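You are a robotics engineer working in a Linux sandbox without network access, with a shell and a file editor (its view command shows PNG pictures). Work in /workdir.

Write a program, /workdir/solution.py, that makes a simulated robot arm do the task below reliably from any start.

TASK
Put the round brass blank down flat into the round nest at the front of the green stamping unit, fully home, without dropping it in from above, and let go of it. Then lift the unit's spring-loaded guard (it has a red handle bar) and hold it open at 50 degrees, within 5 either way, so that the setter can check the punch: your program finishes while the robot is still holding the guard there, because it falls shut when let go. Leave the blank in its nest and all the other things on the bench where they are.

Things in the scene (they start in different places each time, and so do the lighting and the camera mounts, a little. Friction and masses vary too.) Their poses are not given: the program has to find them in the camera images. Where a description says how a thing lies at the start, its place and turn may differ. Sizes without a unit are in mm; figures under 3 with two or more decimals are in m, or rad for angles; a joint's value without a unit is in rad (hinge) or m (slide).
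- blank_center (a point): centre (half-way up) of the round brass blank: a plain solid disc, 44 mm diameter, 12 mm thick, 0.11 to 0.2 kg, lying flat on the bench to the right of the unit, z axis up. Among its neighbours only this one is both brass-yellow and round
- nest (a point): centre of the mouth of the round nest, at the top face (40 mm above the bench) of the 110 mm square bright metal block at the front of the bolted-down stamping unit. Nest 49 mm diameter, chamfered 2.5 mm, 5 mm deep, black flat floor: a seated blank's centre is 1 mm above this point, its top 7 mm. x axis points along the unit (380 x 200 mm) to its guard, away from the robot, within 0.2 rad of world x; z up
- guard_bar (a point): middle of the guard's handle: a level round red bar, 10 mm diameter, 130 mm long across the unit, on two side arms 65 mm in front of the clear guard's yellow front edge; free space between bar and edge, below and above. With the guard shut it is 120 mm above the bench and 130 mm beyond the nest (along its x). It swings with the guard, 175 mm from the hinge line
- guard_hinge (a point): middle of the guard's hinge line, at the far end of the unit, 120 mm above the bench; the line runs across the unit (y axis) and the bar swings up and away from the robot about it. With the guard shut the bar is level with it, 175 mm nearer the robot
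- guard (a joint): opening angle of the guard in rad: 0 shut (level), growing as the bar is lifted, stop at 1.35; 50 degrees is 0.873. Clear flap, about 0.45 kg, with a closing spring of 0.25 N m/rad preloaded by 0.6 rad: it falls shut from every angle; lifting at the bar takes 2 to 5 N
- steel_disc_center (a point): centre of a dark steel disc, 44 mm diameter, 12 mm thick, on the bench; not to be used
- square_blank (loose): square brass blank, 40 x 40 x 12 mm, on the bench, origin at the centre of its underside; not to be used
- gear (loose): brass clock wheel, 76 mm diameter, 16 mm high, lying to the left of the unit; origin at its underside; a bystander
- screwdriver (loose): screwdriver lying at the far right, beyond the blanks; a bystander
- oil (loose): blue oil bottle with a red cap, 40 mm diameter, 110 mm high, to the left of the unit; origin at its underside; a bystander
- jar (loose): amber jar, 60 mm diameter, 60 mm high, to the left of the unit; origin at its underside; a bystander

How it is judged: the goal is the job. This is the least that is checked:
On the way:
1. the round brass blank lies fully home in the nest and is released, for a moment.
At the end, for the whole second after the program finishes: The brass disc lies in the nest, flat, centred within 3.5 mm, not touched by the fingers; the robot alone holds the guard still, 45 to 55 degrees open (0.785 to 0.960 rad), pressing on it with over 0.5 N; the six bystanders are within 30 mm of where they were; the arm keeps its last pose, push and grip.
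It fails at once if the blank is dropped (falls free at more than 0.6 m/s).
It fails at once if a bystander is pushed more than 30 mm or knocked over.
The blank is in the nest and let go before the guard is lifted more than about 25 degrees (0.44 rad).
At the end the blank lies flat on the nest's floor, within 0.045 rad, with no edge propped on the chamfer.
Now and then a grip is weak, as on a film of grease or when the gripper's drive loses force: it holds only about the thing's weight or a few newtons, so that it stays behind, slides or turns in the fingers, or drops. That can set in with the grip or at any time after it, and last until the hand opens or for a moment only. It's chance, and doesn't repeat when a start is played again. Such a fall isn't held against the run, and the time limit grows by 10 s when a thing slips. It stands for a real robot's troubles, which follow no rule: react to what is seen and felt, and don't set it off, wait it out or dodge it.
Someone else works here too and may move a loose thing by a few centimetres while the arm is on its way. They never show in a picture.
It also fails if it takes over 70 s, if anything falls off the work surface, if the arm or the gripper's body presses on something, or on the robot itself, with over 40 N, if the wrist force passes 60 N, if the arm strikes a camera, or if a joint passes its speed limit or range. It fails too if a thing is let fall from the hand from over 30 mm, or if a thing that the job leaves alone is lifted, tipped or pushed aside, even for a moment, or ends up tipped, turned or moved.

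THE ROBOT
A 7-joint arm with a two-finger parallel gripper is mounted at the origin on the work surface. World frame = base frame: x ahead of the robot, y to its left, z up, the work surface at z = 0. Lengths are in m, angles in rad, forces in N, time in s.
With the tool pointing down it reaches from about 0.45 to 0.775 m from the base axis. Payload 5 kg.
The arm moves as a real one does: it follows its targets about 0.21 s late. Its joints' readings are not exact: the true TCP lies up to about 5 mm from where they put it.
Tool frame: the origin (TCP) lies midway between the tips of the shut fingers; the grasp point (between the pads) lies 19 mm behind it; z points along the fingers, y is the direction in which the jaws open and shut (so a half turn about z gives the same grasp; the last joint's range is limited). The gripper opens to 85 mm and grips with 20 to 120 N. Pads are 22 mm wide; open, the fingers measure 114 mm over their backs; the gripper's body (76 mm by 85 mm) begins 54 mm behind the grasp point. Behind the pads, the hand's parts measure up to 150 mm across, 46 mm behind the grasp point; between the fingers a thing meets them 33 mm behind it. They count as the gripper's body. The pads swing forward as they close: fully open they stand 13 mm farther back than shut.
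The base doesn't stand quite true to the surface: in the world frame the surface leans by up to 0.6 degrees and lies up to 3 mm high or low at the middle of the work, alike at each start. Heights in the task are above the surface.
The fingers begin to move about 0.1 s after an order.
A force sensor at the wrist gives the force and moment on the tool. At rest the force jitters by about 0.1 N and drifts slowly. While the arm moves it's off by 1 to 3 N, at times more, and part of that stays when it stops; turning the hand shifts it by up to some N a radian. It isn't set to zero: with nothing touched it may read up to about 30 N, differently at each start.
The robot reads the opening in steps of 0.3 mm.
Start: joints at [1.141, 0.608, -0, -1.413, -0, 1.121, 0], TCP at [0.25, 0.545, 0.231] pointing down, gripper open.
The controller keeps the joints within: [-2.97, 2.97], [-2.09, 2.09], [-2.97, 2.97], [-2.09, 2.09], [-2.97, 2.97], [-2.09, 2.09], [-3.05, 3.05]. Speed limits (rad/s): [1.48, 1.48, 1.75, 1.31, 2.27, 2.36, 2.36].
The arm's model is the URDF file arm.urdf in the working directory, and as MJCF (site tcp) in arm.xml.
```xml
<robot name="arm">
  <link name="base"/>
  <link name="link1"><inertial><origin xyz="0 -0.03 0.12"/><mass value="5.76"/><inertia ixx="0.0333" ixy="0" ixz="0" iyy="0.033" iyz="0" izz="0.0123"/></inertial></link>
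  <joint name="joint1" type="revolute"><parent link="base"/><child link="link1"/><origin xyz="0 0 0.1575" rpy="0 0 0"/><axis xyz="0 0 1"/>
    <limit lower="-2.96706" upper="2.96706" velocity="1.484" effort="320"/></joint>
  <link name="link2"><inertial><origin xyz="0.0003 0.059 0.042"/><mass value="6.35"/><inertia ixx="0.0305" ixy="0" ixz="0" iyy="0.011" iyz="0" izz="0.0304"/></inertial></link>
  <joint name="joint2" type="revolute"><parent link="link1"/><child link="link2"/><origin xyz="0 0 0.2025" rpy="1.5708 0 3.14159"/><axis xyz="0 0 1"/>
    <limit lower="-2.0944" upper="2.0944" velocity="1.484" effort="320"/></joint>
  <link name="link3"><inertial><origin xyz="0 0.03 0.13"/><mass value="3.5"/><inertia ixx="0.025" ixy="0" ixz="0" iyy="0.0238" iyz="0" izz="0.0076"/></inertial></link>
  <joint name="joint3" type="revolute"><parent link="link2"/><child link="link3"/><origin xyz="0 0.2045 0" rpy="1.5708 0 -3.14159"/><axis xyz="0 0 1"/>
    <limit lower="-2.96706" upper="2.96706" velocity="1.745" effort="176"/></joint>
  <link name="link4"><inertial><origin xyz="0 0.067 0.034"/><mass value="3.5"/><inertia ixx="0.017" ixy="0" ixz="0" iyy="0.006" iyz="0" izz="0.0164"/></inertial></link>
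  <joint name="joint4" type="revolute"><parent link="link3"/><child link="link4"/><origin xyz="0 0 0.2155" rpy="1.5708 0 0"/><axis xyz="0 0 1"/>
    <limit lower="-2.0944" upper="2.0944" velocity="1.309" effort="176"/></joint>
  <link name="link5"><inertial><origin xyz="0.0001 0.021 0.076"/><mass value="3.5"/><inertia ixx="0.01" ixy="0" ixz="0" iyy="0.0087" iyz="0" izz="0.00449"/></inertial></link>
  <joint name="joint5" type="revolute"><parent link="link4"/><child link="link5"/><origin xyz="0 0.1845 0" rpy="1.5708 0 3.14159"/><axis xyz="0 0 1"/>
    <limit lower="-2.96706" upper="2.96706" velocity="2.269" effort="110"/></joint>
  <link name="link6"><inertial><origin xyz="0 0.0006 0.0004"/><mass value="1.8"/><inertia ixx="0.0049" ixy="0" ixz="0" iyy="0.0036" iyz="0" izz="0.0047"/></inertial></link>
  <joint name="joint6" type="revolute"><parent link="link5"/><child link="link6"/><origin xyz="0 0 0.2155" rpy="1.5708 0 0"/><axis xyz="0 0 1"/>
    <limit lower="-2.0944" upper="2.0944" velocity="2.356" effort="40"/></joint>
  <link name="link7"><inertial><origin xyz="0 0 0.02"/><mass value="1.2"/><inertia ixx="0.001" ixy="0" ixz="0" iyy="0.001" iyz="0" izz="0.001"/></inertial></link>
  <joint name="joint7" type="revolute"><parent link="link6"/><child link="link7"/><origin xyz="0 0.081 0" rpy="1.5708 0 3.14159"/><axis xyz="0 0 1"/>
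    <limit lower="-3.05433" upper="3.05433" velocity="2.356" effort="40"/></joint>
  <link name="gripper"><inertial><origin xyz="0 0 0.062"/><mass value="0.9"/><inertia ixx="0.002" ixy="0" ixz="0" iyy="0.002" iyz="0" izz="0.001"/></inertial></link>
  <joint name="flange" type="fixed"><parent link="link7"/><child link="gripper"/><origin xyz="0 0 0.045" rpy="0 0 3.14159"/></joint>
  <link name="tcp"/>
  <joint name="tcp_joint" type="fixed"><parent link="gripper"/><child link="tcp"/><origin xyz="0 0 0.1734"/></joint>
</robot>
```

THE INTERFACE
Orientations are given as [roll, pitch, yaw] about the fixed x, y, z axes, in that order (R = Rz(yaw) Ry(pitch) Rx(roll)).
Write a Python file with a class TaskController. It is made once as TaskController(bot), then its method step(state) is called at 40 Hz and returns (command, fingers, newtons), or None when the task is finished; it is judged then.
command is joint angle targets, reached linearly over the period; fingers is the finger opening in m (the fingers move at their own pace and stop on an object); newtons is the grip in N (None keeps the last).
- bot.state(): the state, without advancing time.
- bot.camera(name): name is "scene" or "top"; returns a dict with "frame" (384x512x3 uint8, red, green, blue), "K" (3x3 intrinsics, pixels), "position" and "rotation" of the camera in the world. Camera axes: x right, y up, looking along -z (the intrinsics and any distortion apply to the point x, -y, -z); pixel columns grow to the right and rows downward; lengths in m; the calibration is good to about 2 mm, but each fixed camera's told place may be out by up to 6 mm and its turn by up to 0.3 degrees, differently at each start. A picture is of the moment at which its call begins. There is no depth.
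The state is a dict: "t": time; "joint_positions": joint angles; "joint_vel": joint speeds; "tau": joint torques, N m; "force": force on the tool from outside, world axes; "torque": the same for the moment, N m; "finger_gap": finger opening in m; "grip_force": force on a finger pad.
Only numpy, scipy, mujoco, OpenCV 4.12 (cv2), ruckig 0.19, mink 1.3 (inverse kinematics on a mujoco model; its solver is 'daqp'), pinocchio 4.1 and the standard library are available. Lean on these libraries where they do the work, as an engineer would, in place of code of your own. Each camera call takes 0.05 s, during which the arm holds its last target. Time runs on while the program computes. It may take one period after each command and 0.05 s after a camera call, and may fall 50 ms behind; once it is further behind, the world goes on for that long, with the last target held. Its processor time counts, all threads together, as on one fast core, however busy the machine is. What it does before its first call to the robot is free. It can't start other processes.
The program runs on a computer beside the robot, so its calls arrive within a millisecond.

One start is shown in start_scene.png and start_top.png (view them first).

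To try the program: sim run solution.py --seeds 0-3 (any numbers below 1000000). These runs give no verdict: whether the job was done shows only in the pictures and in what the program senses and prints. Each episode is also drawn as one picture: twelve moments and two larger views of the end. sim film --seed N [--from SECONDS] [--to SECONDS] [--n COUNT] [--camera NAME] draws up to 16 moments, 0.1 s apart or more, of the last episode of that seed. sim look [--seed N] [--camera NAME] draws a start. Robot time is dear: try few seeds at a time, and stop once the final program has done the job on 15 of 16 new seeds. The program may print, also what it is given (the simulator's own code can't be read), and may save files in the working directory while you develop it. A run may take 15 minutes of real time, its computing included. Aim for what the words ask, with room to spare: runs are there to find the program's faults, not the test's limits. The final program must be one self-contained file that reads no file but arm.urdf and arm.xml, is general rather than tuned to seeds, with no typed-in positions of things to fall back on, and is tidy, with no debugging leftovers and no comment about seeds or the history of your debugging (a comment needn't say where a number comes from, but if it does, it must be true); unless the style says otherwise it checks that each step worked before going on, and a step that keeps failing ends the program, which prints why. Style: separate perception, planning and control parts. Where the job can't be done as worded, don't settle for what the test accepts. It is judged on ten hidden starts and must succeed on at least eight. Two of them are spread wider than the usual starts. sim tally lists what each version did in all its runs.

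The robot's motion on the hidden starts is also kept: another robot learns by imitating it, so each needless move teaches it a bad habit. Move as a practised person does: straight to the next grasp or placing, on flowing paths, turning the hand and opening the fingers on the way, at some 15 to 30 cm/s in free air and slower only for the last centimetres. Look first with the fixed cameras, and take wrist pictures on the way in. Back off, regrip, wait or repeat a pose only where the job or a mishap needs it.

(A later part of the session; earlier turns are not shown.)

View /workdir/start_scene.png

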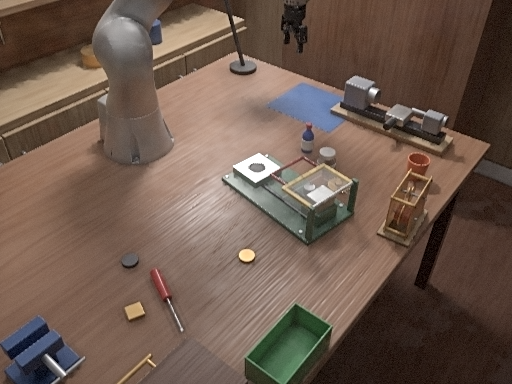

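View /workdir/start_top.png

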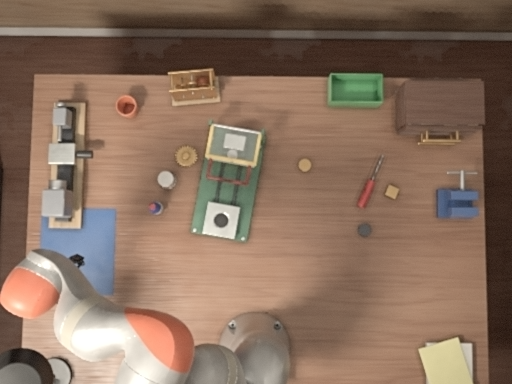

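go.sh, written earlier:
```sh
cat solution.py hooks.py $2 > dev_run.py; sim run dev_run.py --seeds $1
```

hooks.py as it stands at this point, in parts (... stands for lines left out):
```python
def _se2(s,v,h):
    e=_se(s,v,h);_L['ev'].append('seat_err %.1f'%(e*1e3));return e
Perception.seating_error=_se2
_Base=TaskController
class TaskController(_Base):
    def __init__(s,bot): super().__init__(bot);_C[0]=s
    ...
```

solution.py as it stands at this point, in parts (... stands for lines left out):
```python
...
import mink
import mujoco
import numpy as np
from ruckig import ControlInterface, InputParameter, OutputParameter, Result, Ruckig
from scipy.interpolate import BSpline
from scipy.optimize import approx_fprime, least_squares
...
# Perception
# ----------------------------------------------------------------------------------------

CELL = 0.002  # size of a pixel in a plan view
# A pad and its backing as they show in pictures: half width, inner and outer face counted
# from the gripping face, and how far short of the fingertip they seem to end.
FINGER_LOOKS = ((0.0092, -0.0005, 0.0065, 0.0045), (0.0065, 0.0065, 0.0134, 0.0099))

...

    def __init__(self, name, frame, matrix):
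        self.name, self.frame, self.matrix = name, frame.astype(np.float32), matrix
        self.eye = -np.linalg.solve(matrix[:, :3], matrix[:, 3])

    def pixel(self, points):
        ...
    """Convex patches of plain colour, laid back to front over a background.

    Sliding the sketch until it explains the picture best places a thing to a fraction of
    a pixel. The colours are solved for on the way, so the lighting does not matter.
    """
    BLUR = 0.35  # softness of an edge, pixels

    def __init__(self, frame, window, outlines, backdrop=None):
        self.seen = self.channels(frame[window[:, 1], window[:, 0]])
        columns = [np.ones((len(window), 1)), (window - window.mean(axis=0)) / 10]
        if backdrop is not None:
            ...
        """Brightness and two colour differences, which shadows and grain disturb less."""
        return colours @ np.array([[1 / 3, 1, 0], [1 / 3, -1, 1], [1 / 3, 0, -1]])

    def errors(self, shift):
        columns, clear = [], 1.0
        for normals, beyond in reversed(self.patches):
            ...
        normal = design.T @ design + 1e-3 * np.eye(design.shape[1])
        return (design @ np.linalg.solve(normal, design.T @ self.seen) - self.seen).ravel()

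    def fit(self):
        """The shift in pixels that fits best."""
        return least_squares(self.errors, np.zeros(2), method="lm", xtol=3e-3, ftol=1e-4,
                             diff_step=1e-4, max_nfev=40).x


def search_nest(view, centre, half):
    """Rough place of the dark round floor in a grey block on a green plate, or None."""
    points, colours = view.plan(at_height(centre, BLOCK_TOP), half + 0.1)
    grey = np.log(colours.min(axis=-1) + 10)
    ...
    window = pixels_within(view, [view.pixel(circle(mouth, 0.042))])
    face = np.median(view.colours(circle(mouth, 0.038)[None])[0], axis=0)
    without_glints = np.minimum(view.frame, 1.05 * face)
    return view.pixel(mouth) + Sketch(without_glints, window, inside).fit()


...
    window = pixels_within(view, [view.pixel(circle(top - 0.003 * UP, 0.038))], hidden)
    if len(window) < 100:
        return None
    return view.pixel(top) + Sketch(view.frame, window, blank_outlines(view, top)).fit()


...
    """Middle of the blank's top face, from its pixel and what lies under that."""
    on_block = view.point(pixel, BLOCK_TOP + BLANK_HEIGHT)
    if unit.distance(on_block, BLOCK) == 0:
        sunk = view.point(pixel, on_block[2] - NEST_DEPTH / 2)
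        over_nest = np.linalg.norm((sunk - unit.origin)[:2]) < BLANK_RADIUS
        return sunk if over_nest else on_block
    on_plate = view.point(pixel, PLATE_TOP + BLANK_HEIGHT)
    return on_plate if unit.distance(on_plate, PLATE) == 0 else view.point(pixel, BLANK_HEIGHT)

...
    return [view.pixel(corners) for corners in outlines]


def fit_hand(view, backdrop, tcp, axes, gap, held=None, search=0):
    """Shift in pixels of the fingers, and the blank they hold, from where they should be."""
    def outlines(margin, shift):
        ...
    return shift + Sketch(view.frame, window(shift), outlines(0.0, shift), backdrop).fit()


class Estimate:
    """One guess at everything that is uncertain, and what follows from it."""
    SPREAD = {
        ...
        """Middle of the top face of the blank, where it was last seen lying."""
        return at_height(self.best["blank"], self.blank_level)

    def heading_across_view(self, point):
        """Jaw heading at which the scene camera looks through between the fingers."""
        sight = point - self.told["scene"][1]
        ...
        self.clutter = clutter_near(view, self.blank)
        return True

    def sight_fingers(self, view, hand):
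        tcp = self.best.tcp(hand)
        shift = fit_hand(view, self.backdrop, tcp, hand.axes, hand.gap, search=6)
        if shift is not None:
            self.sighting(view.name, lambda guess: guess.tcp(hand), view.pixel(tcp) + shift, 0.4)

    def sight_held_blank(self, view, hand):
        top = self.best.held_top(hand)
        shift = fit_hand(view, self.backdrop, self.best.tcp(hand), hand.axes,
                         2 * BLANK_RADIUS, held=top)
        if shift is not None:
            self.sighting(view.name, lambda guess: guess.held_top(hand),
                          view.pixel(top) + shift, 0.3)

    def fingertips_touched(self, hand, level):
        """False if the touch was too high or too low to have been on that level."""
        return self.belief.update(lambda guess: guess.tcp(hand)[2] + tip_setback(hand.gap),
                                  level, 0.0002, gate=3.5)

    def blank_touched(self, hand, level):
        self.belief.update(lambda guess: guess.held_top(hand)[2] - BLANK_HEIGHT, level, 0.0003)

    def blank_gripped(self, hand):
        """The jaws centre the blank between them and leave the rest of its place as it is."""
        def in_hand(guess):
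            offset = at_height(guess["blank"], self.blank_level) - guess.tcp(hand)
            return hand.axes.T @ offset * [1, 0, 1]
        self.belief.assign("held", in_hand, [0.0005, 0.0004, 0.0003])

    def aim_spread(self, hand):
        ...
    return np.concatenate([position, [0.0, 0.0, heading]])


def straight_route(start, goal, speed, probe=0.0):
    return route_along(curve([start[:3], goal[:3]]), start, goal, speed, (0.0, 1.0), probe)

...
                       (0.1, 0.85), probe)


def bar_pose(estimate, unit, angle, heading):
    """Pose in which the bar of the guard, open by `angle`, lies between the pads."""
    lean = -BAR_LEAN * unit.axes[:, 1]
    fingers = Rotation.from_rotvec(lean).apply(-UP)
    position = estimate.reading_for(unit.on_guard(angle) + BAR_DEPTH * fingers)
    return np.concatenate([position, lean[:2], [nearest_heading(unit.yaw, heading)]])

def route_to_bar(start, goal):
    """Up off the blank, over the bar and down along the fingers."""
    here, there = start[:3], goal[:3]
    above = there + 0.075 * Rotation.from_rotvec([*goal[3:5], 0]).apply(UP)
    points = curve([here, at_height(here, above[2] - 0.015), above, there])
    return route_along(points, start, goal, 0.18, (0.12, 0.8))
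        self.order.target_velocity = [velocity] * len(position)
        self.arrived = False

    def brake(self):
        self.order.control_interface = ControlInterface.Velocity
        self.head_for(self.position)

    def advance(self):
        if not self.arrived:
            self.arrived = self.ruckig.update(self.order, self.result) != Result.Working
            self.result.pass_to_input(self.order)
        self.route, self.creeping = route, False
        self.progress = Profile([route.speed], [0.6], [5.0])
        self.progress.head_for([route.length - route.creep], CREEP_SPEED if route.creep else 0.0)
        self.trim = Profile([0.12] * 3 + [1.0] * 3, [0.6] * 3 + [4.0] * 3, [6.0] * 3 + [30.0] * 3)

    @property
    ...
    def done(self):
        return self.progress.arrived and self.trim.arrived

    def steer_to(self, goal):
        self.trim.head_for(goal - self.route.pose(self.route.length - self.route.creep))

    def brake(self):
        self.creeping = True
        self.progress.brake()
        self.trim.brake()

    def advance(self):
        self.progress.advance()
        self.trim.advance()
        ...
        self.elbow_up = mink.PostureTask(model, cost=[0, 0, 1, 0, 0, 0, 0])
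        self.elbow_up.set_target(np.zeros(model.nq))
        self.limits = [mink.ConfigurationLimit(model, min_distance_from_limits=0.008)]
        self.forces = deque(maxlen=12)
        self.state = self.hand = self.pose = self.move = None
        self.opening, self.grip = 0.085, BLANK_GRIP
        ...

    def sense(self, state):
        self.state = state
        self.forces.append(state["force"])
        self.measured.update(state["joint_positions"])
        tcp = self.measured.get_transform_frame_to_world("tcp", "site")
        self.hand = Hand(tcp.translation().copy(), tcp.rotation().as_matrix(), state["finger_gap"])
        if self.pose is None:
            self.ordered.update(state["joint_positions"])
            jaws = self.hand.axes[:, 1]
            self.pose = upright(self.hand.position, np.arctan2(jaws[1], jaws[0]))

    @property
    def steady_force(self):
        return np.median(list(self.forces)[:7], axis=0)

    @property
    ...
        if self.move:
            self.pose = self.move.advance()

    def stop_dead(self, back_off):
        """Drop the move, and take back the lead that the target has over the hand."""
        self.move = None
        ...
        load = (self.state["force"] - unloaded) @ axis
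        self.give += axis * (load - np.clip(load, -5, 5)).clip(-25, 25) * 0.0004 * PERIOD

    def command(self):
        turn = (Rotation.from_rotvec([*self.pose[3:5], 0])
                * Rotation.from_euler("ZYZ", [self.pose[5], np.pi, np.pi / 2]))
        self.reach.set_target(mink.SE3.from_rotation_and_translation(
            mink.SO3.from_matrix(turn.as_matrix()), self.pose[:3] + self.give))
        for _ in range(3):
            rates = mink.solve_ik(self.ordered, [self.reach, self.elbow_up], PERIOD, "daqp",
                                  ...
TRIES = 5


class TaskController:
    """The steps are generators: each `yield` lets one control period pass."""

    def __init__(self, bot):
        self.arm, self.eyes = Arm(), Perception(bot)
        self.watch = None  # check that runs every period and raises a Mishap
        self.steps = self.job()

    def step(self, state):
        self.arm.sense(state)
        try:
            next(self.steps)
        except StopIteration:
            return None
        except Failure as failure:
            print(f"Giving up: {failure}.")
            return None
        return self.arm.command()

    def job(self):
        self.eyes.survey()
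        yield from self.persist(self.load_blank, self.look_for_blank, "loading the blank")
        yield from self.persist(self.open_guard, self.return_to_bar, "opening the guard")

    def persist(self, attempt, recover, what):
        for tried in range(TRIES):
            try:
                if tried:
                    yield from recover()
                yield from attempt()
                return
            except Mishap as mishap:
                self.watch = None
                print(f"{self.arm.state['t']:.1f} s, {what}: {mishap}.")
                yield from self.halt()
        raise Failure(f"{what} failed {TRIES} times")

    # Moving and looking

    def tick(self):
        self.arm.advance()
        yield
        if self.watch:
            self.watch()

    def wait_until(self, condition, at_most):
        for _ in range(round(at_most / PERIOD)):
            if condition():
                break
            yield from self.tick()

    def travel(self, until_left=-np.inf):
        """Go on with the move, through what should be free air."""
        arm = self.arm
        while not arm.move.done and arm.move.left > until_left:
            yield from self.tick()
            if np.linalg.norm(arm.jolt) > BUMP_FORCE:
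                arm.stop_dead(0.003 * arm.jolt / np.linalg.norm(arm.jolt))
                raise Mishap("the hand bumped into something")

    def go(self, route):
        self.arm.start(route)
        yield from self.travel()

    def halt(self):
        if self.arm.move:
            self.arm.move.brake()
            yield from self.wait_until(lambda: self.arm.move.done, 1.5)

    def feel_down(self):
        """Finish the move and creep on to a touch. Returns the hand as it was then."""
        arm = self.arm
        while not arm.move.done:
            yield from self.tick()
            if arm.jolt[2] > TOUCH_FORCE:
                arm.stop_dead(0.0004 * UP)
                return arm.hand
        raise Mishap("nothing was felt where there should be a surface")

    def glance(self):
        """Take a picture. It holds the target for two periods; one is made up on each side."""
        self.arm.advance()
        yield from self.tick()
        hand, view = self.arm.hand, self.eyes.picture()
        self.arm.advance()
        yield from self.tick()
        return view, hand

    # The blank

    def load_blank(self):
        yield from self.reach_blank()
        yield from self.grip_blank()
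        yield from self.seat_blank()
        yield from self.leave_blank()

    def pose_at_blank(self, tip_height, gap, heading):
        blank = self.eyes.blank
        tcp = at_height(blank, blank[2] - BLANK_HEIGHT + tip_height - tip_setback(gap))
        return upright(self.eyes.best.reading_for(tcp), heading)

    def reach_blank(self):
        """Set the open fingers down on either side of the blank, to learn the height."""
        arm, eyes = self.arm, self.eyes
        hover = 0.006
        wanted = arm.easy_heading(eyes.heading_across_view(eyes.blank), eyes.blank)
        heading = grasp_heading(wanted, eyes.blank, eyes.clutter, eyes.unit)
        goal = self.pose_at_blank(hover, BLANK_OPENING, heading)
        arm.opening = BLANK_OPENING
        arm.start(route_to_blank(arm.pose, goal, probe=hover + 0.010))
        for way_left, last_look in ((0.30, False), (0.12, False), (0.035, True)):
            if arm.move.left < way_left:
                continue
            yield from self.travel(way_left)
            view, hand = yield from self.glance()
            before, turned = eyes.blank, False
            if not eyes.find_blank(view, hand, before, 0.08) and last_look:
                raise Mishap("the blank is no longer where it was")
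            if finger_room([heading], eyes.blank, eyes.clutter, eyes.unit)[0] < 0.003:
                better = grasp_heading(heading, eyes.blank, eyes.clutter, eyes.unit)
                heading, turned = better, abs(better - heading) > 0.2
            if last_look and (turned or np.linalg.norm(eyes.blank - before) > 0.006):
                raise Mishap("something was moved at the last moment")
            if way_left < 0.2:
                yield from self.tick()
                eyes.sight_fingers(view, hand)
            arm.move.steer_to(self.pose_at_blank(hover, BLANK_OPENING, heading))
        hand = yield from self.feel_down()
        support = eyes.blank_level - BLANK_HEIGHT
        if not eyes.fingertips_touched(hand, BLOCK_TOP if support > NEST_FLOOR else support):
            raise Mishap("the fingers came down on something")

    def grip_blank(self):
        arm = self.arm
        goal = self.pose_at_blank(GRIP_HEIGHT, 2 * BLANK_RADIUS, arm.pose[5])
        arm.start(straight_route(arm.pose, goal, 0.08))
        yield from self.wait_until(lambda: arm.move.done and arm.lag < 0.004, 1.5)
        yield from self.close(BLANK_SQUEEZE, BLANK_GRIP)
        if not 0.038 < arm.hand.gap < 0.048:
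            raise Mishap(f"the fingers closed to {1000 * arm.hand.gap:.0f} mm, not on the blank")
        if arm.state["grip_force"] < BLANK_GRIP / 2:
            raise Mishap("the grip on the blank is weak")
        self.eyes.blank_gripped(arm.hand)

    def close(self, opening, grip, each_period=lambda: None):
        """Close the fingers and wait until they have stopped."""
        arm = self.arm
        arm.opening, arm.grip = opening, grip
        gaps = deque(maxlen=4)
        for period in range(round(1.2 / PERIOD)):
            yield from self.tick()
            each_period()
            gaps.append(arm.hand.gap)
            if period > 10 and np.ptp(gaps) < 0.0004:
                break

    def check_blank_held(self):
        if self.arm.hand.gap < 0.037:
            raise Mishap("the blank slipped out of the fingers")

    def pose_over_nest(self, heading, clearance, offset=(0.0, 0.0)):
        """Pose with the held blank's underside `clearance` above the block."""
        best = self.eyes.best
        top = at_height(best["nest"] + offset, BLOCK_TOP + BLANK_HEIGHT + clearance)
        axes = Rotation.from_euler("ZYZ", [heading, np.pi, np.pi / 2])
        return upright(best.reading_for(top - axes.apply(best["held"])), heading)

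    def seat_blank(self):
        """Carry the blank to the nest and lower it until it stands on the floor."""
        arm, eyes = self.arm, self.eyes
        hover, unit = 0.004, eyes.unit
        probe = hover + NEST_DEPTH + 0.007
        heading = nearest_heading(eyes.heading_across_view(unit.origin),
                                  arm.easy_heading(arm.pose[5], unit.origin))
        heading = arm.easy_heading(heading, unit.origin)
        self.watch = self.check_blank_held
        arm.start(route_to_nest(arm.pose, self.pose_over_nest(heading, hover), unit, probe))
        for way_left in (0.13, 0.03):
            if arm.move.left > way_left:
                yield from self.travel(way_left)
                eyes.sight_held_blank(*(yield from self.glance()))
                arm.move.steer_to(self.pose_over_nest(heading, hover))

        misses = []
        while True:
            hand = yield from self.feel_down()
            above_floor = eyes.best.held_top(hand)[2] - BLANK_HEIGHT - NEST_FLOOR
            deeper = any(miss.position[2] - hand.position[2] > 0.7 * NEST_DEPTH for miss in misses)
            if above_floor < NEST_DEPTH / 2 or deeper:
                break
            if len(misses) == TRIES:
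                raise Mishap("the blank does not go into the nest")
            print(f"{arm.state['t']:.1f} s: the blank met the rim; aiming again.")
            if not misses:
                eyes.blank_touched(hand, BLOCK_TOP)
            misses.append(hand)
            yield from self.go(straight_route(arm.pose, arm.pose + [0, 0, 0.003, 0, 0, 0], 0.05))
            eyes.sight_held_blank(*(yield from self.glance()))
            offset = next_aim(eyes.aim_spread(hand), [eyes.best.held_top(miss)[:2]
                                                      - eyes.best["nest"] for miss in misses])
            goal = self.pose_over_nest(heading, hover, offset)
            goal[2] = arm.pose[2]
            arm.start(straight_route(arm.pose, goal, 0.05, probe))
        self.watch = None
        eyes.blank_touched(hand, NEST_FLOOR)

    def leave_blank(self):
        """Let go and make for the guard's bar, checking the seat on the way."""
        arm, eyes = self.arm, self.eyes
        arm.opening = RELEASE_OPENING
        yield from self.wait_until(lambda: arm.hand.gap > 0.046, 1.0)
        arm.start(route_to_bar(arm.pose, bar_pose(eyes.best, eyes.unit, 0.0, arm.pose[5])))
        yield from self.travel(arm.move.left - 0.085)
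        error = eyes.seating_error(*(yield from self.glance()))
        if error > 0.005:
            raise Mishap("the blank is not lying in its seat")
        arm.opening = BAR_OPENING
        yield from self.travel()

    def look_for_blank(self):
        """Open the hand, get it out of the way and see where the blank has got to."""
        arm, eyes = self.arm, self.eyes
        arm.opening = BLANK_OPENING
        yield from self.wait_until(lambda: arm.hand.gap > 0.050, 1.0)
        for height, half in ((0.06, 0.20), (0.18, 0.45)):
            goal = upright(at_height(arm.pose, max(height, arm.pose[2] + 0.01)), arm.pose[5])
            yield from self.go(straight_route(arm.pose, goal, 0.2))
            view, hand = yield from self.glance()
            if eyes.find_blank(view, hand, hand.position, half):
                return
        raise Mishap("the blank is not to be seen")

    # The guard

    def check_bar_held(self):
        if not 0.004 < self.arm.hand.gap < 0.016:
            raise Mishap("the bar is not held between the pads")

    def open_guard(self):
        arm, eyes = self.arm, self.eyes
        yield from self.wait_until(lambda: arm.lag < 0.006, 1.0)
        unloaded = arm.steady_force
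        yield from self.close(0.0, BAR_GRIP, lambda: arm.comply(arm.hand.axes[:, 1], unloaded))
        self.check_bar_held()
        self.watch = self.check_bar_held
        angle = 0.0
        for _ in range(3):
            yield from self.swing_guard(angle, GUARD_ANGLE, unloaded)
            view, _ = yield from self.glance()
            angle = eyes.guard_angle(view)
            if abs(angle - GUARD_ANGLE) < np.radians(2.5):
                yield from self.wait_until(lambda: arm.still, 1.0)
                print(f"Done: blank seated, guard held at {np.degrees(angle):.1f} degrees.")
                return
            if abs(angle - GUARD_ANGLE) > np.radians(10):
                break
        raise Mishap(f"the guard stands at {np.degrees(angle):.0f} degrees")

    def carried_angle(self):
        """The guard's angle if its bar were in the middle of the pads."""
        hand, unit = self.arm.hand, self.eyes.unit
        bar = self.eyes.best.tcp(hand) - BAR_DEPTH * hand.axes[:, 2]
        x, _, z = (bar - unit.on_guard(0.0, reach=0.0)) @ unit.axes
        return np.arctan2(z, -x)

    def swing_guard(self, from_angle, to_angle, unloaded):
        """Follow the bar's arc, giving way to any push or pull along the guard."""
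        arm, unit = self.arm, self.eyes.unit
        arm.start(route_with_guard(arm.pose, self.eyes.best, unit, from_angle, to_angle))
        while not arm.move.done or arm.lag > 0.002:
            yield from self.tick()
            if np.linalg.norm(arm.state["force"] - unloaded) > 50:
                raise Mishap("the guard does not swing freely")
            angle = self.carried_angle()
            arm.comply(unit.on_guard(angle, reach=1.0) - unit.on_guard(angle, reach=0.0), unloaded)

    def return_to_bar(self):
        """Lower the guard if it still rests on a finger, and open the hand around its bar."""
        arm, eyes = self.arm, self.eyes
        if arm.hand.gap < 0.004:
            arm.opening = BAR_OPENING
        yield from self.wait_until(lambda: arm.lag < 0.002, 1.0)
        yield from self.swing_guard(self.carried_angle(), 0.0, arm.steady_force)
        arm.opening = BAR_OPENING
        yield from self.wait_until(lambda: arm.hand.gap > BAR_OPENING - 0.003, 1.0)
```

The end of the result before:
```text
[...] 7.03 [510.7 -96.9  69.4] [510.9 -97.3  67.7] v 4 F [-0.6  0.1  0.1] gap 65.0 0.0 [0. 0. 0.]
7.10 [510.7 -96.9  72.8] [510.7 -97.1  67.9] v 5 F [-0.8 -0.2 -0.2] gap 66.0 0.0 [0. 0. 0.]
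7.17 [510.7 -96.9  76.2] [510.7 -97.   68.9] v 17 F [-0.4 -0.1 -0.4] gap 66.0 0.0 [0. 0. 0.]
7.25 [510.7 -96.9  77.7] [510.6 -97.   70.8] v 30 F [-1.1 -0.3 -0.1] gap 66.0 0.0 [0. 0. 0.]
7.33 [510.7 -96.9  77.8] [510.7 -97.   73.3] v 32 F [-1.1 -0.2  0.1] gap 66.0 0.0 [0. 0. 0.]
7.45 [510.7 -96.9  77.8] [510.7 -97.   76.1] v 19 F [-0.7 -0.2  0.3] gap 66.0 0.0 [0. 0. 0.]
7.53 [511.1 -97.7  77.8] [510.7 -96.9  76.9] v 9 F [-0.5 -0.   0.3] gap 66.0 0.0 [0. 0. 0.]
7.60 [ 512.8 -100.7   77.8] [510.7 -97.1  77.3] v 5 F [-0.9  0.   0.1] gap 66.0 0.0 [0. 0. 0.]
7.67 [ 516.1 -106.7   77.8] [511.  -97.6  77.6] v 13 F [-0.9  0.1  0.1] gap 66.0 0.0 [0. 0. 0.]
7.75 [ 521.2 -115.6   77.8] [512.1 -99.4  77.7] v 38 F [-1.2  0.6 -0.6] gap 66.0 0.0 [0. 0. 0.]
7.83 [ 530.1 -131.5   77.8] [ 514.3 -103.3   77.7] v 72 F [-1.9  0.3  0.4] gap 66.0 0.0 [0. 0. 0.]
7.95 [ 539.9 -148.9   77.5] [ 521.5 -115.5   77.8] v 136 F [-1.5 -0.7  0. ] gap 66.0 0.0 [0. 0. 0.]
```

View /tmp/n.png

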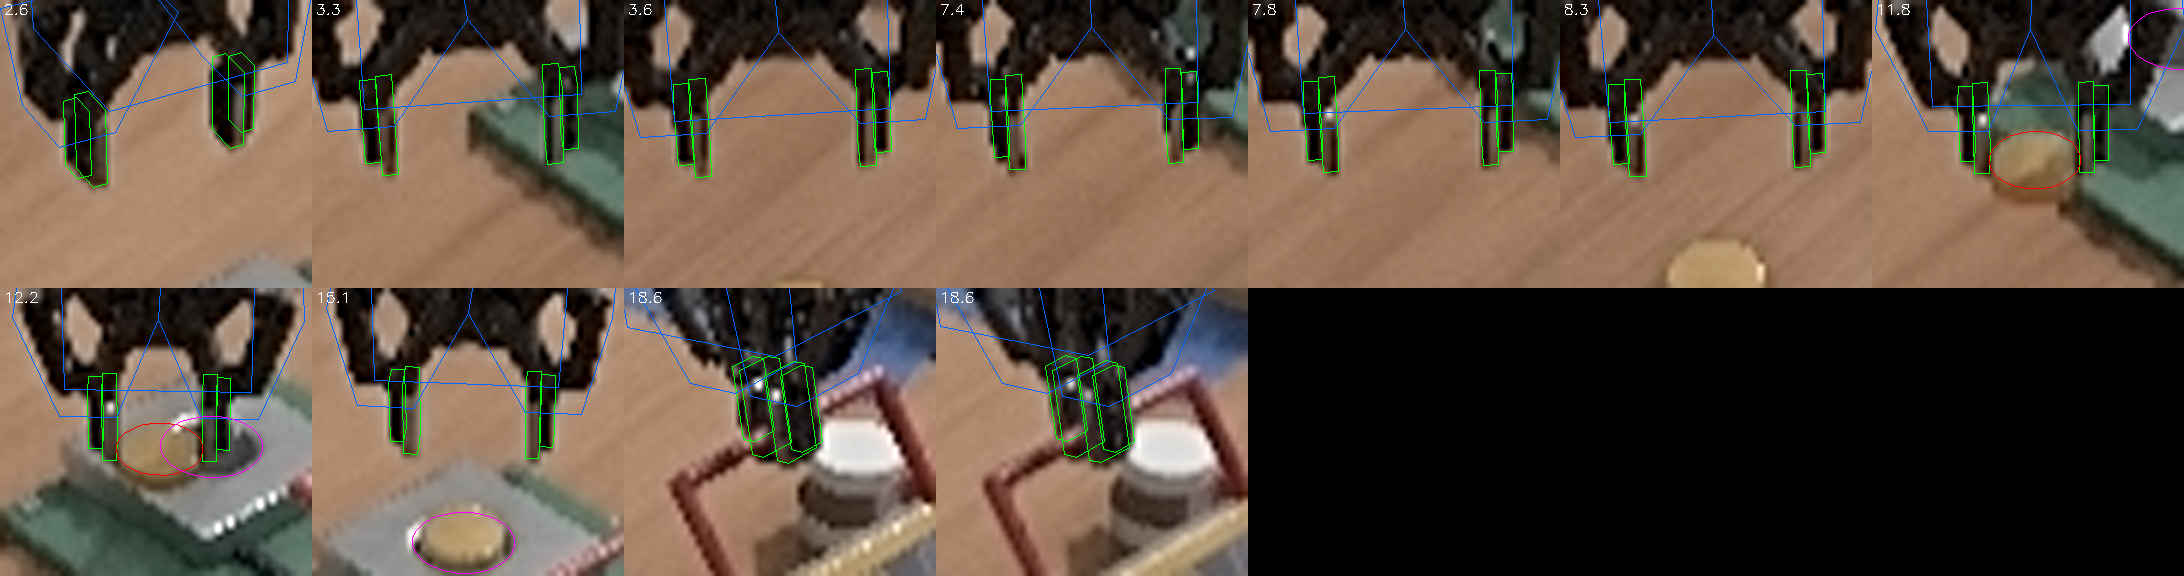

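```bash
cd /workdir; python - <<'E'
s=open('solution.py').read()
def rep(a,b):
    global s
    assert s.count(a)==1,(s.count(a),a); s=s.replace(a,b)
def between(a,b,new):
    global s
    i=s.index(a);j=s.index(b,i) if b else len(s);s=s[:i]+new+s[j:]

# sketch with separately moving things
rep('''    a pixel. The colours are solved for on the way, so the lighting does not matter.
''','''    a pixel. The colours are solved for on the way, so the lighting does not matter.
    `owners` numbers the thing each patch belongs to, if there is more than one.
''')
rep("def __init__(self, frame, window, outlines, backdrop=None):\n","def __init__(self, frame, window, outlines, backdrop=None, owners=None):\n        self.owners = owners or [0] * len(outlines)\n")
between("    def errors(self, shift):","        design =",'''    def errors(self, shifts):
        columns, clear = [], 1.0
        for (normals, beyond), owner in zip(self.patches[::-1], self.owners[::-1]):
            moved = normals @ shifts.reshape(-1, 2)[owner]
            cover = expit((moved[:, None] - beyond).min(axis=0) / self.BLUR)
            columns.append(cover * clear)
            clear = clear * (1 - cover)
''')
between("    def fit(self):","def search_nest",'''    def fit(self):
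        """Each thing's best shift, in pixels."""
        start = np.zeros(2 * max(self.owners) + 2)
        return least_squares(self.errors, start, method="lm", xtol=3e-3, ftol=1e-4,
                             max_nfev=40).x.reshape(-1, 2)


''')
rep("inside).fit()","inside).fit()[0]")
rep("blank_outlines(view, top)).fit()","blank_outlines(view, top)).fit()[0]")
between("def fit_hand(","class Estimate",'''def fit_fingers(view, backdrop, tcp, hand):
    """Pixel of the TCP from the look of the empty fingers, or None if they are hidden."""
    def outlines(margin):
        behind, in_front = finger_outlines(view, tcp, hand.axes, hand.gap, margin)
        return behind + in_front

    window = pixels_within(view, outlines(0.008),
                           upper_hand_outlines(view, tcp, hand.axes, hand.gap))
    if len(window) < 60:
        return None
    # First the whole-pixel shift at which the fingers darken the backdrop most.
    inside = np.isin(window @ [1, 1000], pixels_within(view, outlines(0.0)) @ [1, 1000])
    shifts = np.mgrid[-6:7, -6:7].reshape(2, -1).T
    columns, rows = np.moveaxis(window + shifts[:, None], -1, 0)
    if min(columns.min(), rows.min()) < 0 or np.any([rows.max(), columns.max()] >= view.size):
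        return None
    shade = np.log((view.frame[rows, columns].sum(-1) + 60) / (backdrop[rows, columns].sum(-1) + 60))
    shift = shifts[np.argmax(shade[:, ~inside].mean(axis=1) - shade[:, inside].mean(axis=1))]
    sketch = Sketch(view.frame, window + shift, [part + shift for part in outlines(0.0)], backdrop)
    return view.pixel(tcp) + shift + sketch.fit()[0]


def fit_held_blank(view, backdrop, tcp, hand, top):
    """Shifts in pixels of the fingers and of the blank between them, from where they should be."""
    gap = 2 * BLANK_RADIUS
    around = sum(finger_outlines(view, tcp, hand.axes, gap, 0.008),
                 [view.pixel(circle(top - 0.004 * UP, 0.035))])
    window = pixels_within(view, around, upper_hand_outlines(view, tcp, hand.axes, gap))
    behind, in_front = finger_outlines(view, tcp, hand.axes, gap)
    owners = [0] * len(behind) + [1, 1] + [0] * len(in_front)
    return Sketch(view.frame, window, behind + blank_outlines(view, top) + in_front,
                  backdrop, owners).fit()


''')
rep("        self.eye = -np","        self.size = np.array(frame.shape[:2])\n        self.eye = -np")
rep('''        sunk = view.point(pixel, on_block[2] - NEST_DEPTH / 2)
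        over_nest = np.linalg.norm((sunk - unit.origin)[:2]) < BLANK_RADIUS
        return sunk if over_nest else on_block
''','''        for sunk, off_centre in ((NEST_DEPTH, SEAT_TOLERANCE), (NEST_DEPTH / 2, BLANK_RADIUS)):
            in_nest = view.point(pixel, on_block[2] - sunk)  # seated, or tipped over the rim
            if np.linalg.norm((in_nest - unit.origin)[:2]) < off_centre:
                return in_nest
        return on_block
''')
rep("CELL = 0.002  # size of a pixel in a plan view\n","CELL = 0.002  # size of a pixel in a plan view\nSEAT_TOLERANCE = 0.0045  # the blank's play in the nest, plus the error of seeing it\n")
between("    def sight_fingers(","    def blank_gripped",'''    def sight_fingers(self, view, hand):
        pixel = fit_fingers(view, self.backdrop, self.best.tcp(hand), hand)
        if pixel is not None:
            self.sighting(view.name, lambda guess: guess.tcp(hand), pixel, 0.4)

    def sight_held_blank(self, view, hand):
        top = self.best.held_top(hand)
        fingers, blank = fit_held_blank(view, self.backdrop, self.best.tcp(hand), hand, top)
        if min(blank[1], blank[1] - fingers[1]) > 0.6:  # it has slid down between the pads
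            self.doubt_grip_depth(0.003)
        self.sighting(view.name, lambda guess: guess.held_top(hand), view.pixel(top) + blank, 0.3)

    def doubt_grip_depth(self, by):
        self.belief.assign("held", lambda guess: guess["held"], [0, 0, by])

    def fingertips_touched(self, hand):
        """False if the touch was too high or too low to have been on what the blank lies on."""
        def tips(guess):
            return guess.tcp(hand)[2] + tip_setback(hand.gap)

        if abs(tips(self.best) - self.level_around_blank) > 0.007:
            return False
        return self.belief.update(tips, self.level_around_blank, 0.0002, gate=np.inf)

    def blank_touched(self, hand, level):
        self.belief.update(lambda guess: guess.held_top(hand)[2] - BLANK_HEIGHT, level, 0.0003)

''')
rep('''    def heading_across_view(''','''    @property
    def level_around_blank(self):
        underside = self.blank_level - BLANK_HEIGHT
        return BLOCK_TOP if underside > BLOCK_TOP - 2 * NEST_DEPTH else underside

    def heading_across_view(''')

# control
between("    def brake(self):\n        self.order.control","    def advance(self):\n        if not self.arrived","")
between("    def brake(self):\n        self.creeping","    def advance(self):\n        self.progress.advance()","")
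rep("from ruckig import ControlInterface, ","from ruckig import ")
rep("Profile([0.12] * 3 + [1.0] * 3, [0.6] * 3 + [4.0] * 3, [6.0] * 3 + [30.0] * 3)","Profile([0.15] * 3 + [1.0] * 3, [0.8] * 3 + [5.0] * 3, [8.0] * 3 + [50.0] * 3)")
rep('''    def steer_to(self, goal):
        self.trim.head_for(goal - self.route.pose(self.route.length - self.route.creep))
''','''    def steer_to(self, goal):
        """False if a large change of goal comes too late to be worked in."""
        trim = goal - self.route.pose(self.route.length - self.route.creep)
        change = np.abs(trim - self.trim.position)
        self.trim.head_for(trim)
        needed = np.max(change / self.trim.order.max_velocity)
        return needed < 0.05 + max(0.0, self.left / self.route.speed - 0.25)
''')
between("        self.forces = deque(maxlen=12)","    def sense",'''        self.state = self.hand = self.pose = self.move = self.free_force = None
        self.opening, self.grip = 0.085, BLANK_GRIP
        self.drift, self.give = np.zeros(3), np.zeros(3)

''')
rep('''        self.forces.append(state["force"])\n''','')
rep('''            self.pose = upright(self.hand.position, np.arctan2(jaws[1], jaws[0]))
''','''            self.pose = upright(self.hand.position, np.arctan2(jaws[1], jaws[0]))
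            self.free_force = state["force"].copy()
        # Follows the sensor's offset and drift, but is too slow to follow a contact.
        self.free_force += np.clip(0.3 * self.contact, -0.2, 0.2)
''')
between("    @property\n    def steady_force","    @property\n    def lag",'''    @property
    def contact(self):
        """Force of a contact that has just begun."""
        return self.state["force"] - self.free_force

''')
between("    def stop_dead(","    def command(",'''    def stop(self, lead=0.0, back_off=0.0):
        """Drop the move, keeping only a share of the lead that the target has over the hand."""
        self.move = None
        self.pose[:3] += (1 - lead) * (self.hand.position - self.give - self.pose[:3]) + back_off

    def comply(self, unloaded, stiff_along):
        """Give way to forces beyond the sensor's wander, except along one direction."""
        load = self.state["force"] - unloaded
        load -= stiff_along * (load @ stiff_along)
        size = np.linalg.norm(load) + 1e-9
        excess = load / size * np.clip(size - 3.0, 0, 25)
        self.drift += 0.0005 * excess * PERIOD
        self.give = self.drift + 0.00007 * excess

''')

between("TRIES = 5",None,'''TRIES = 5


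class TaskController:
    """The steps are generators: each `yield` lets one control period pass."""

    def __init__(self, bot):
        self.arm, self.eyes = Arm(), Perception(bot)
        self.watch = None  # check that runs every period and raises a Mishap
        self.steps = self.job()

    def step(self, state):
        self.arm.sense(state)
        try:
            next(self.steps)
        except StopIteration:
            return None
        except (Failure, Mishap) as reason:
            self.report(f"giving up: {reason}")
            return None
        return self.arm.command()

    def report(self, message):
        print(f"{self.arm.state['t']:.1f} s: {message}")

    def job(self):
        self.eyes.survey()
        yield from self.persist(self.load_blank, self.look_for_blank, "loading the blank")
        yield from self.reach_bar()
        yield from self.persist(self.open_guard, self.return_to_bar, "opening the guard")

    def persist(self, attempt, recover, what):
        for tried in range(TRIES):
            try:
                if tried:
                    yield from recover()
                yield from attempt()
                return
            except Mishap as mishap:
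                self.report(mishap)
                self.watch = None
                if self.arm.move:
                    self.arm.stop(lead=0.6)
        raise Failure(f"{what} failed {TRIES} times")

    # Moving and looking

    def tick(self):
        self.arm.advance()
        yield
        if self.watch:
            self.watch()

    def wait_until(self, condition, at_most):
        for _ in range(round(at_most / PERIOD)):
            if condition():
                break
            yield from self.tick()

    def travel(self, until_left=-np.inf):
        """Go on with the move, through what should be free air."""
        arm = self.arm
        while not arm.move.done and arm.move.left > until_left:
            yield from self.tick()
            force = np.linalg.norm(arm.contact)
            if force > BUMP_FORCE:
                arm.stop(back_off=0.003 * arm.contact / force)
                raise Mishap("the hand bumped into something")

    def shift(self, goal, speed):
        """A short straight move that may start in contact; ends as the hand nears the goal."""
        arm = self.arm
        arm.start(straight_route(arm.pose, goal, speed))
        yield from self.wait_until(lambda: arm.move.done and arm.lag < 0.004, 3.0)

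    def feel_down(self):
        """Finish the move and creep on to a touch. Returns the hand as it was then."""
        arm = self.arm
        while not arm.move.done:
            yield from self.tick()
            if arm.contact[2] > TOUCH_FORCE:
                arm.stop(back_off=0.0004 * UP)
                return arm.hand
        raise Mishap("nothing was felt where there should be a surface")

    def glance(self):
        """Take a picture. It holds the target for two periods; one is made up on each side."""
        self.arm.advance()
        yield from self.tick()
        hand, view = self.arm.hand, self.eyes.picture()
        self.arm.advance()
        yield from self.tick()
        return view, hand

    def close_fingers(self, opening, grip, each_period=lambda: None):
        """Close the fingers and wait until they have stopped."""
        arm = self.arm
        arm.opening, arm.grip = opening, grip
        gaps = deque(maxlen=4)
        for period in range(round(1.5 / PERIOD)):
            yield from self.tick()
            each_period()
            gaps.append(arm.hand.gap)
            if period > 10 and np.ptp(gaps) < 0.0004:
                break

    # The blank

    def load_blank(self):
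        yield from self.reach_blank()
        yield from self.grip_blank()
        yield from self.seat_blank()
        yield from self.leave_blank()

    def pose_at_blank(self, tip_level, gap, heading):
        tcp = at_height(self.eyes.blank, tip_level - tip_setback(gap))
        return upright(self.eyes.best.reading_for(tcp), heading)

    def reach_blank(self):
        """Set the open fingers down on either side of the blank, to learn the height."""
        arm, eyes = self.arm, self.eyes
        hover = 0.006
        wanted = arm.easy_heading(eyes.heading_across_view(eyes.blank), eyes.blank)
        heading = grasp_heading(wanted, eyes.blank, eyes.clutter, eyes.unit)

        def goal():
            return self.pose_at_blank(eyes.level_around_blank + hover, BLANK_OPENING, heading)

        arm.opening = BLANK_OPENING
        arm.start(route_to_blank(arm.pose, goal(), probe=hover + 0.008))
        for way_left in (0.32, 0.21, 0.11, 0.035):
            if arm.move.left < way_left:
                continue
            yield from self.travel(way_left)
            view, hand = yield from self.glance()
            if not eyes.find_blank(view, hand, eyes.blank, 0.08) and way_left < 0.05:
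                raise Mishap("the blank is no longer where it was")
            if finger_room([heading], eyes.blank, eyes.clutter, eyes.unit)[0] < 0.003:
                heading = grasp_heading(heading, eyes.blank, eyes.clutter, eyes.unit)
            if not arm.move.steer_to(goal()):
                raise Mishap("something was moved at the last moment")
            if way_left < 0.15:
                yield from self.tick()
                eyes.sight_fingers(view, hand)
                arm.move.steer_to(goal())
        if not eyes.fingertips_touched((yield from self.feel_down())):
            raise Mishap("the fingers came down on something")

    def grip_blank(self):
        arm, eyes = self.arm, self.eyes
        tip_level = eyes.blank_level - BLANK_HEIGHT + GRIP_HEIGHT
        yield from self.shift(self.pose_at_blank(tip_level, 2 * BLANK_RADIUS, arm.pose[5]), 0.08)
        yield from self.close_fingers(BLANK_SQUEEZE, BLANK_GRIP)
        if not 0.039 < arm.hand.gap < 0.048:
            raise Mishap(f"the fingers closed to {1000 * arm.hand.gap:.0f} mm, not on the blank")
        if arm.state["grip_force"] < BLANK_GRIP / 2:
            raise Mishap("the grip on the blank is weak")
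        eyes.blank_gripped(arm.hand)

    def check_blank_held(self):
        if self.arm.hand.gap < 0.038:
            raise Mishap("the blank slipped out of the fingers")

    def pose_over_nest(self, heading, clearance, offset=(0.0, 0.0)):
        """Pose with the held blank's underside `clearance` above the block."""
        best = self.eyes.best
        top = at_height(best["nest"] + offset, BLOCK_TOP + BLANK_HEIGHT + clearance)
        held = tool_turn(upright(top, heading)).apply(best["held"])
        return upright(best.reading_for(top - held), heading)

    def seat_blank(self):
        """Carry the blank to the nest and lower it until it stands on the floor."""
        arm, eyes = self.arm, self.eyes
        hover, unit = 0.004, eyes.unit
        heading = arm.easy_heading(eyes.heading_across_view(unit.origin), unit.origin)
        self.watch = self.check_blank_held
        arm.start(route_to_nest(arm.pose, self.pose_over_nest(heading, hover), unit,
                                probe=hover + NEST_DEPTH + 0.007))
        for way_left in (0.14, 0.03):
            if arm.move.left > way_left:
                yield from self.travel(way_left)
                eyes.sight_held_blank(*(yield from self.glance()))
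                arm.move.steer_to(self.pose_over_nest(heading, hover))
        hand = yield from self.feel_down()
        if eyes.best.held_top(hand)[2] - BLANK_HEIGHT > NEST_FLOOR + 0.4 * NEST_DEPTH:
            self.report("the blank stopped short of the nest's floor")
            hand = yield from self.feel_for_nest(hand)
        self.watch = None
        eyes.blank_touched(hand, NEST_FLOOR)

    def feel_for_nest(self, first):
        """Try the likeliest other places until one is deeper than another by the nest's depth."""
        arm, eyes = self.arm, self.eyes
        eyes.doubt_grip_depth(0.001)
        eyes.blank_touched(first, BLOCK_TOP)
        touches = [first]
        for _ in range(TRIES + 1):
            levels = [touch.position[2] for touch in touches]
            lifted = arm.pose.copy()
            lifted[2] = max(levels) + 0.003
            yield from self.shift(lifted, 0.05)
            if np.ptp(levels) > 0.7 * NEST_DEPTH:
                goal = upright(touches[np.argmin(levels)].position, arm.pose[5])
            else:
                eyes.sight_held_blank(*(yield from self.glance()))
                misses = [eyes.best.held_top(touch)[:2] - eyes.best["nest"] for touch in touches]
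                goal = self.pose_over_nest(arm.pose[5], 0.0, next_aim(eyes.aim_spread(first), misses))
            goal[2] = lifted[2]
            arm.start(straight_route(arm.pose, goal, 0.05, probe=0.003 + NEST_DEPTH + 0.007))
            touches.append((yield from self.feel_down()))
            if max(levels) - touches[-1].position[2] > 0.7 * NEST_DEPTH:
                return touches[-1]
        raise Mishap("the blank does not go into the nest")

    def leave_blank(self):
        """Let go and set off for the guard's bar, checking the seat on the way up."""
        arm, eyes = self.arm, self.eyes
        arm.opening = RELEASE_OPENING
        yield from self.wait_until(lambda: arm.hand.gap > 0.046, 1.0)
        arm.start(route_to_bar(arm.pose, bar_pose(eyes.best, eyes.unit, arm.pose[5])))
        yield from self.travel(arm.move.left - 0.085)
        if eyes.seating_error(*(yield from self.glance())) > SEAT_TOLERANCE:
            raise Mishap("the blank is not lying in its seat")

    def look_for_blank(self):
        """Open the hand, get it out of the way and see where the blank has got to."""
        arm, eyes = self.arm, self.eyes
        arm.opening = BLANK_OPENING
        yield from self.wait_until(lambda: arm.hand.gap > 0.046, 1.0)
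        for height, half in ((eyes.level_around_blank + 0.05, 0.20), (0.18, 0.45)):
            if arm.pose[2] < height:
                yield from self.shift(upright(at_height(arm.pose, height), arm.pose[5]), 0.2)
            view, hand = yield from self.glance()
            if eyes.find_blank(view, hand, hand.position, half):
                return
        raise Mishap("the blank is not to be seen")

    # The guard

    def reach_bar(self):
        self.arm.opening = BAR_OPENING
        yield from self.travel()
        yield from self.wait_until(lambda: self.arm.lag < 0.006, 1.0)

    def check_bar_held(self):
        if not 0.004 < self.arm.hand.gap < 0.016:
            raise Mishap("the bar is not held between the pads")

    def open_guard(self):
        arm, eyes = self.arm, self.eyes
        unloaded = arm.free_force.copy()
        yield from self.close_fingers(0.0, BAR_GRIP,
                                      lambda: arm.comply(unloaded, arm.hand.axes[:, 2]))
        self.check_bar_held()
        self.watch = self.check_bar_held
        angle = 0.0
        for _ in range(3):
            yield from self.swing_guard(angle, GUARD_ANGLE, unloaded)
            view, _ = yield from self.glance()
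            angle = eyes.guard_angle(view)
            if abs(angle - GUARD_ANGLE) < np.radians(2.5):
                yield from self.wait_until(lambda: arm.still, 1.0)
                self.report(f"blank seated, guard held at {np.degrees(angle):.1f} degrees")
                return
            if abs(angle - GUARD_ANGLE) > np.radians(10):
                break
        raise Mishap(f"the guard stands at {np.degrees(angle):.0f} degrees")

    def carried_angle(self):
        """The guard's angle if its bar were in the middle of the pads."""
        hand, unit = self.arm.hand, self.eyes.unit
        bar = self.eyes.best.tcp(hand) - BAR_DEPTH * hand.axes[:, 2]
        x, _, z = (bar - unit.on_guard(0.0, reach=0.0)) @ unit.axes
        return np.arctan2(z, -x)

    def swing_guard(self, from_angle, to_angle, unloaded):
        """Follow the bar's arc, giving way to any force that is not along it."""
        arm, unit = self.arm, self.eyes.unit
        arm.start(route_with_guard(arm.pose, self.eyes.best, unit, from_angle, to_angle))
        while not arm.move.done or arm.lag > 0.003:
            yield from self.tick()
            if np.linalg.norm(arm.state["force"] - unloaded) > 48:
                arm.stop()
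                raise Mishap("the guard does not swing freely")
            angle = self.carried_angle()
            arm.comply(unloaded, unit.axes @ [np.sin(angle), 0, np.cos(angle)])

    def return_to_bar(self):
        """Lower the guard if it still rests on a finger, and open the hand around its bar."""
        arm = self.arm
        if arm.hand.gap < 0.004:
            arm.opening = BAR_OPENING
        yield from self.wait_until(lambda: arm.lag < 0.002, 1.0)
        yield from self.swing_guard(self.carried_angle(), 0.0, arm.free_force.copy())
        arm.opening = BAR_OPENING
        yield from self.wait_until(lambda: arm.hand.gap > BAR_OPENING - 0.003, 1.0)
''')
rep('''def bar_pose(estimate, unit, angle, heading):
    """Pose in which the bar of the guard, open by `angle`, lies between the pads."""''','''def bar_pose(estimate, unit, heading):
    """Pose in which the bar of the shut guard lies between the pads."""''')
rep("unit.on_guard(angle) + BAR_DEPTH","unit.on_guard(0.0) + BAR_DEPTH")
rep('''def straight_route(''','''def tool_turn(pose):
    return Rotation.from_rotvec([*pose[3:5], 0]) * Rotation.from_euler("ZYZ", [pose[5], np.pi, np.pi / 2])


def straight_route(''')
rep('''        turn = (Rotation.from_rotvec([*self.pose[3:5], 0])
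                * Rotation.from_euler("ZYZ", [self.pose[5], np.pi, np.pi / 2]))
''','')
rep("mink.SO3.from_matrix(turn.as_matrix())","mink.SO3.from_matrix(tool_turn(self.pose).as_matrix())")
rep("above = there + 0.075 * Rotation.from_rotvec([*goal[3:5], 0]).apply(UP)","above = there - 0.075 * tool_turn(goal).as_matrix()[:, 2]")
open('solution.py','w').write(s)
h=open('hooks.py').read()
h=h.replace("_Base=TaskController","""_fh=fit_held_blank
def fit_held_blank(*a):
    r=_fh(*a);_L['ev'].append('(fing %s)'%np.round(r[0],2).tolist());return r
_Base=TaskController""")
open('hooks.py','w').write(h)
E
sh go.sh 1,3,4,5
```

```text
seed 1: ran (15.17 s, 0.12 s of it while the program computed)
  peaks (forces smoothed over 0.04 s; joint_speed as a share of its limit): {'wrist_N': 21.6, 'joint_speed': 0.44}
  printed:
    13.8 s: blank seated, guard held at 48.6 degrees
    3.7 fingers [0.59, 0.93] | 4.0 fingers [-0.01, -0.06] | 4.9 fingertips_touched [-2.44] | (fing [-0.29, 0.14]) | 6.9 held_blank [0.01, 0.15] | (fing [0.33, -0.45]) | 7.4 held_blank [0.07, -0.07] | 9.4 blank_touched [2.0] | seat_err 1.1 | weight -1.5 off [ 2.  -1.9] | barF max 17 end 6 gap 8.9
    id 374831 nest [418.8  42.5] blank [ 509.1 -247.3   12. ] bench [-0.1  0.8 -2.4] arm [ 0.3 -0.4 -1.1 -0.7  0.3 -2.5] held [ 0.2  0.  -7.6] give [-3.3  0.6  2.4] cpu [284.6  18.9  17.8  15.6]
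seed 3: ran (16.62 s, 0.12 s of it while the program computed)
  peaks (forces smoothed over 0.04 s; joint_speed as a share of its limit): {'wrist_N': 24.65, 'joint_speed': 0.45}; upsets: ['blank was moved 25 mm at 3.0 s']
  printed:
    3.8 s: something was moved at the last moment
    15.3 s: blank seated, guard held at 50.0 degrees
    3.5 blank [0.0, 0.0] | 4.6 fingers [-1.57, 1.52] | 5.8 fingertips_touched [-0.58] | (fing [0.05, 0.34]) | 7.9 held_blank [0.09, 0.1] | (fing [-0.01, 0.24]) | 8.3 held_blank [-0.82, 0.46] | 10.3 blank_touched [1.55] | seat_err 3.4 | weight -1.2 off [ 1.  -1.4] | barF max 17 end 5 gap 9.3
    id 401600 nest [419.9  28.5] blank [ 417.7 -279.7   12. ] bench [-0.  -0.1 -3.4] arm [-1.  -1.1 -0.8  0.2  0.7 -0.5] held [ 0.1  0.  -7.6] give [-4.2  0.8  2.3] cpu [281.7  49.2  23.8  22.8]
seed 4: ran (22.39 s, 0.12 s of it while the program computed)
  peaks (forces smoothed over 0.04 s; joint_speed as a share of its limit): {'wrist_N': 28.1, 'joint_speed': 0.58}
  printed:
    10.6 s: the blank is not lying in its seat
    14.8 s: the blank stopped short of the nest's floor
    21.0 s: blank seated, guard held at 48.6 degrees
    3.8 fingers [-1.26, 0.06] | 4.0 fingers [-0.15, -0.15] | 5.1 fingertips_touched [-1.84] | (fing [-0.22, -0.33]) | 7.3 held_blank [0.02, -0.29] | (fing [-0.4, 0.5]) | 7.7 held_blank [-0.55, 0.37] | 9.6 blank_touched [1.36] | seat_err 4.6 | 10.7 blank [-0.0, -0.0] | 11.4 fingers [0.17, 0.21] | 12.7 fingertips_touched [0.32] | (fing [0.16, 0.06]) | 14.0 held_blank [0.04, -0.67] | 14.8 blank_touched [-1.74] | (fing [-0.25, 0.8]) | 15.1 held_blank [-0.24, -0.69] | 16.6 blank_touched [-1.35] | seat_err 2.1 | weight -1.3 off [-4.4  6.8] | barF max 17 end 6 gap 9.3
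    id 391552 nest [456.7 107.7] blank [458.4 102.7  49.5] bench [ 0.3 -0.9 -2.8] arm [-1.4 -0.4 -0.4  0.3 -0.4  0.3] held [-2.9  0.1 -5.4] give [-3.8  1.4  2.5] cpu [286.8  43.9  18.9  18.4]
seed 5: ran (16.11 s, 0.11 s of it while the program computed)
  peaks (forces smoothed over 0.04 s; joint_speed as a share of its limit): {'wrist_N': 17.06, 'joint_speed': 0.53}
  printed:
    14.8 s: blank seated, guard held at 48.1 degrees
    3.8 fingers [-1.32, 1.41] | 4.1 fingers [-0.15, -0.03] | 5.2 fingertips_touched [-1.9] | (fing [-0.0, -0.02]) | 7.8 held_blank [0.27, 0.03] | (fing [0.07, 0.04]) | 8.2 held_blank [0.06, -0.01] | 10.3 blank_touched [2.63] | seat_err 1.9 | weight -0.9 off [-1.7 -9.1] | barF max 17 end 5 gap 9.3
    id 378712 nest [459.7 169.2] blank [ 593.9 -266.2   12. ] bench [ 0.   0.9 -2.7] arm [ 0.3 -2.  -0.9 -1.  -0.5 -2.3] held [ 0.  -0.  -7.6] give [-4.   1.3  2.3] cpu [271.1  17.3  17.   16.9]
seed 1 drawn, picture: /workdir/pics/film_37_1.png
seed 3 drawn, picture: /workdir/pics/film_37_3.png
seed 4 drawn, picture: /workdir/pics/film_37_4.png
seed 5 drawn, picture: /workdir/pics/film_37_5.png
4 run
```

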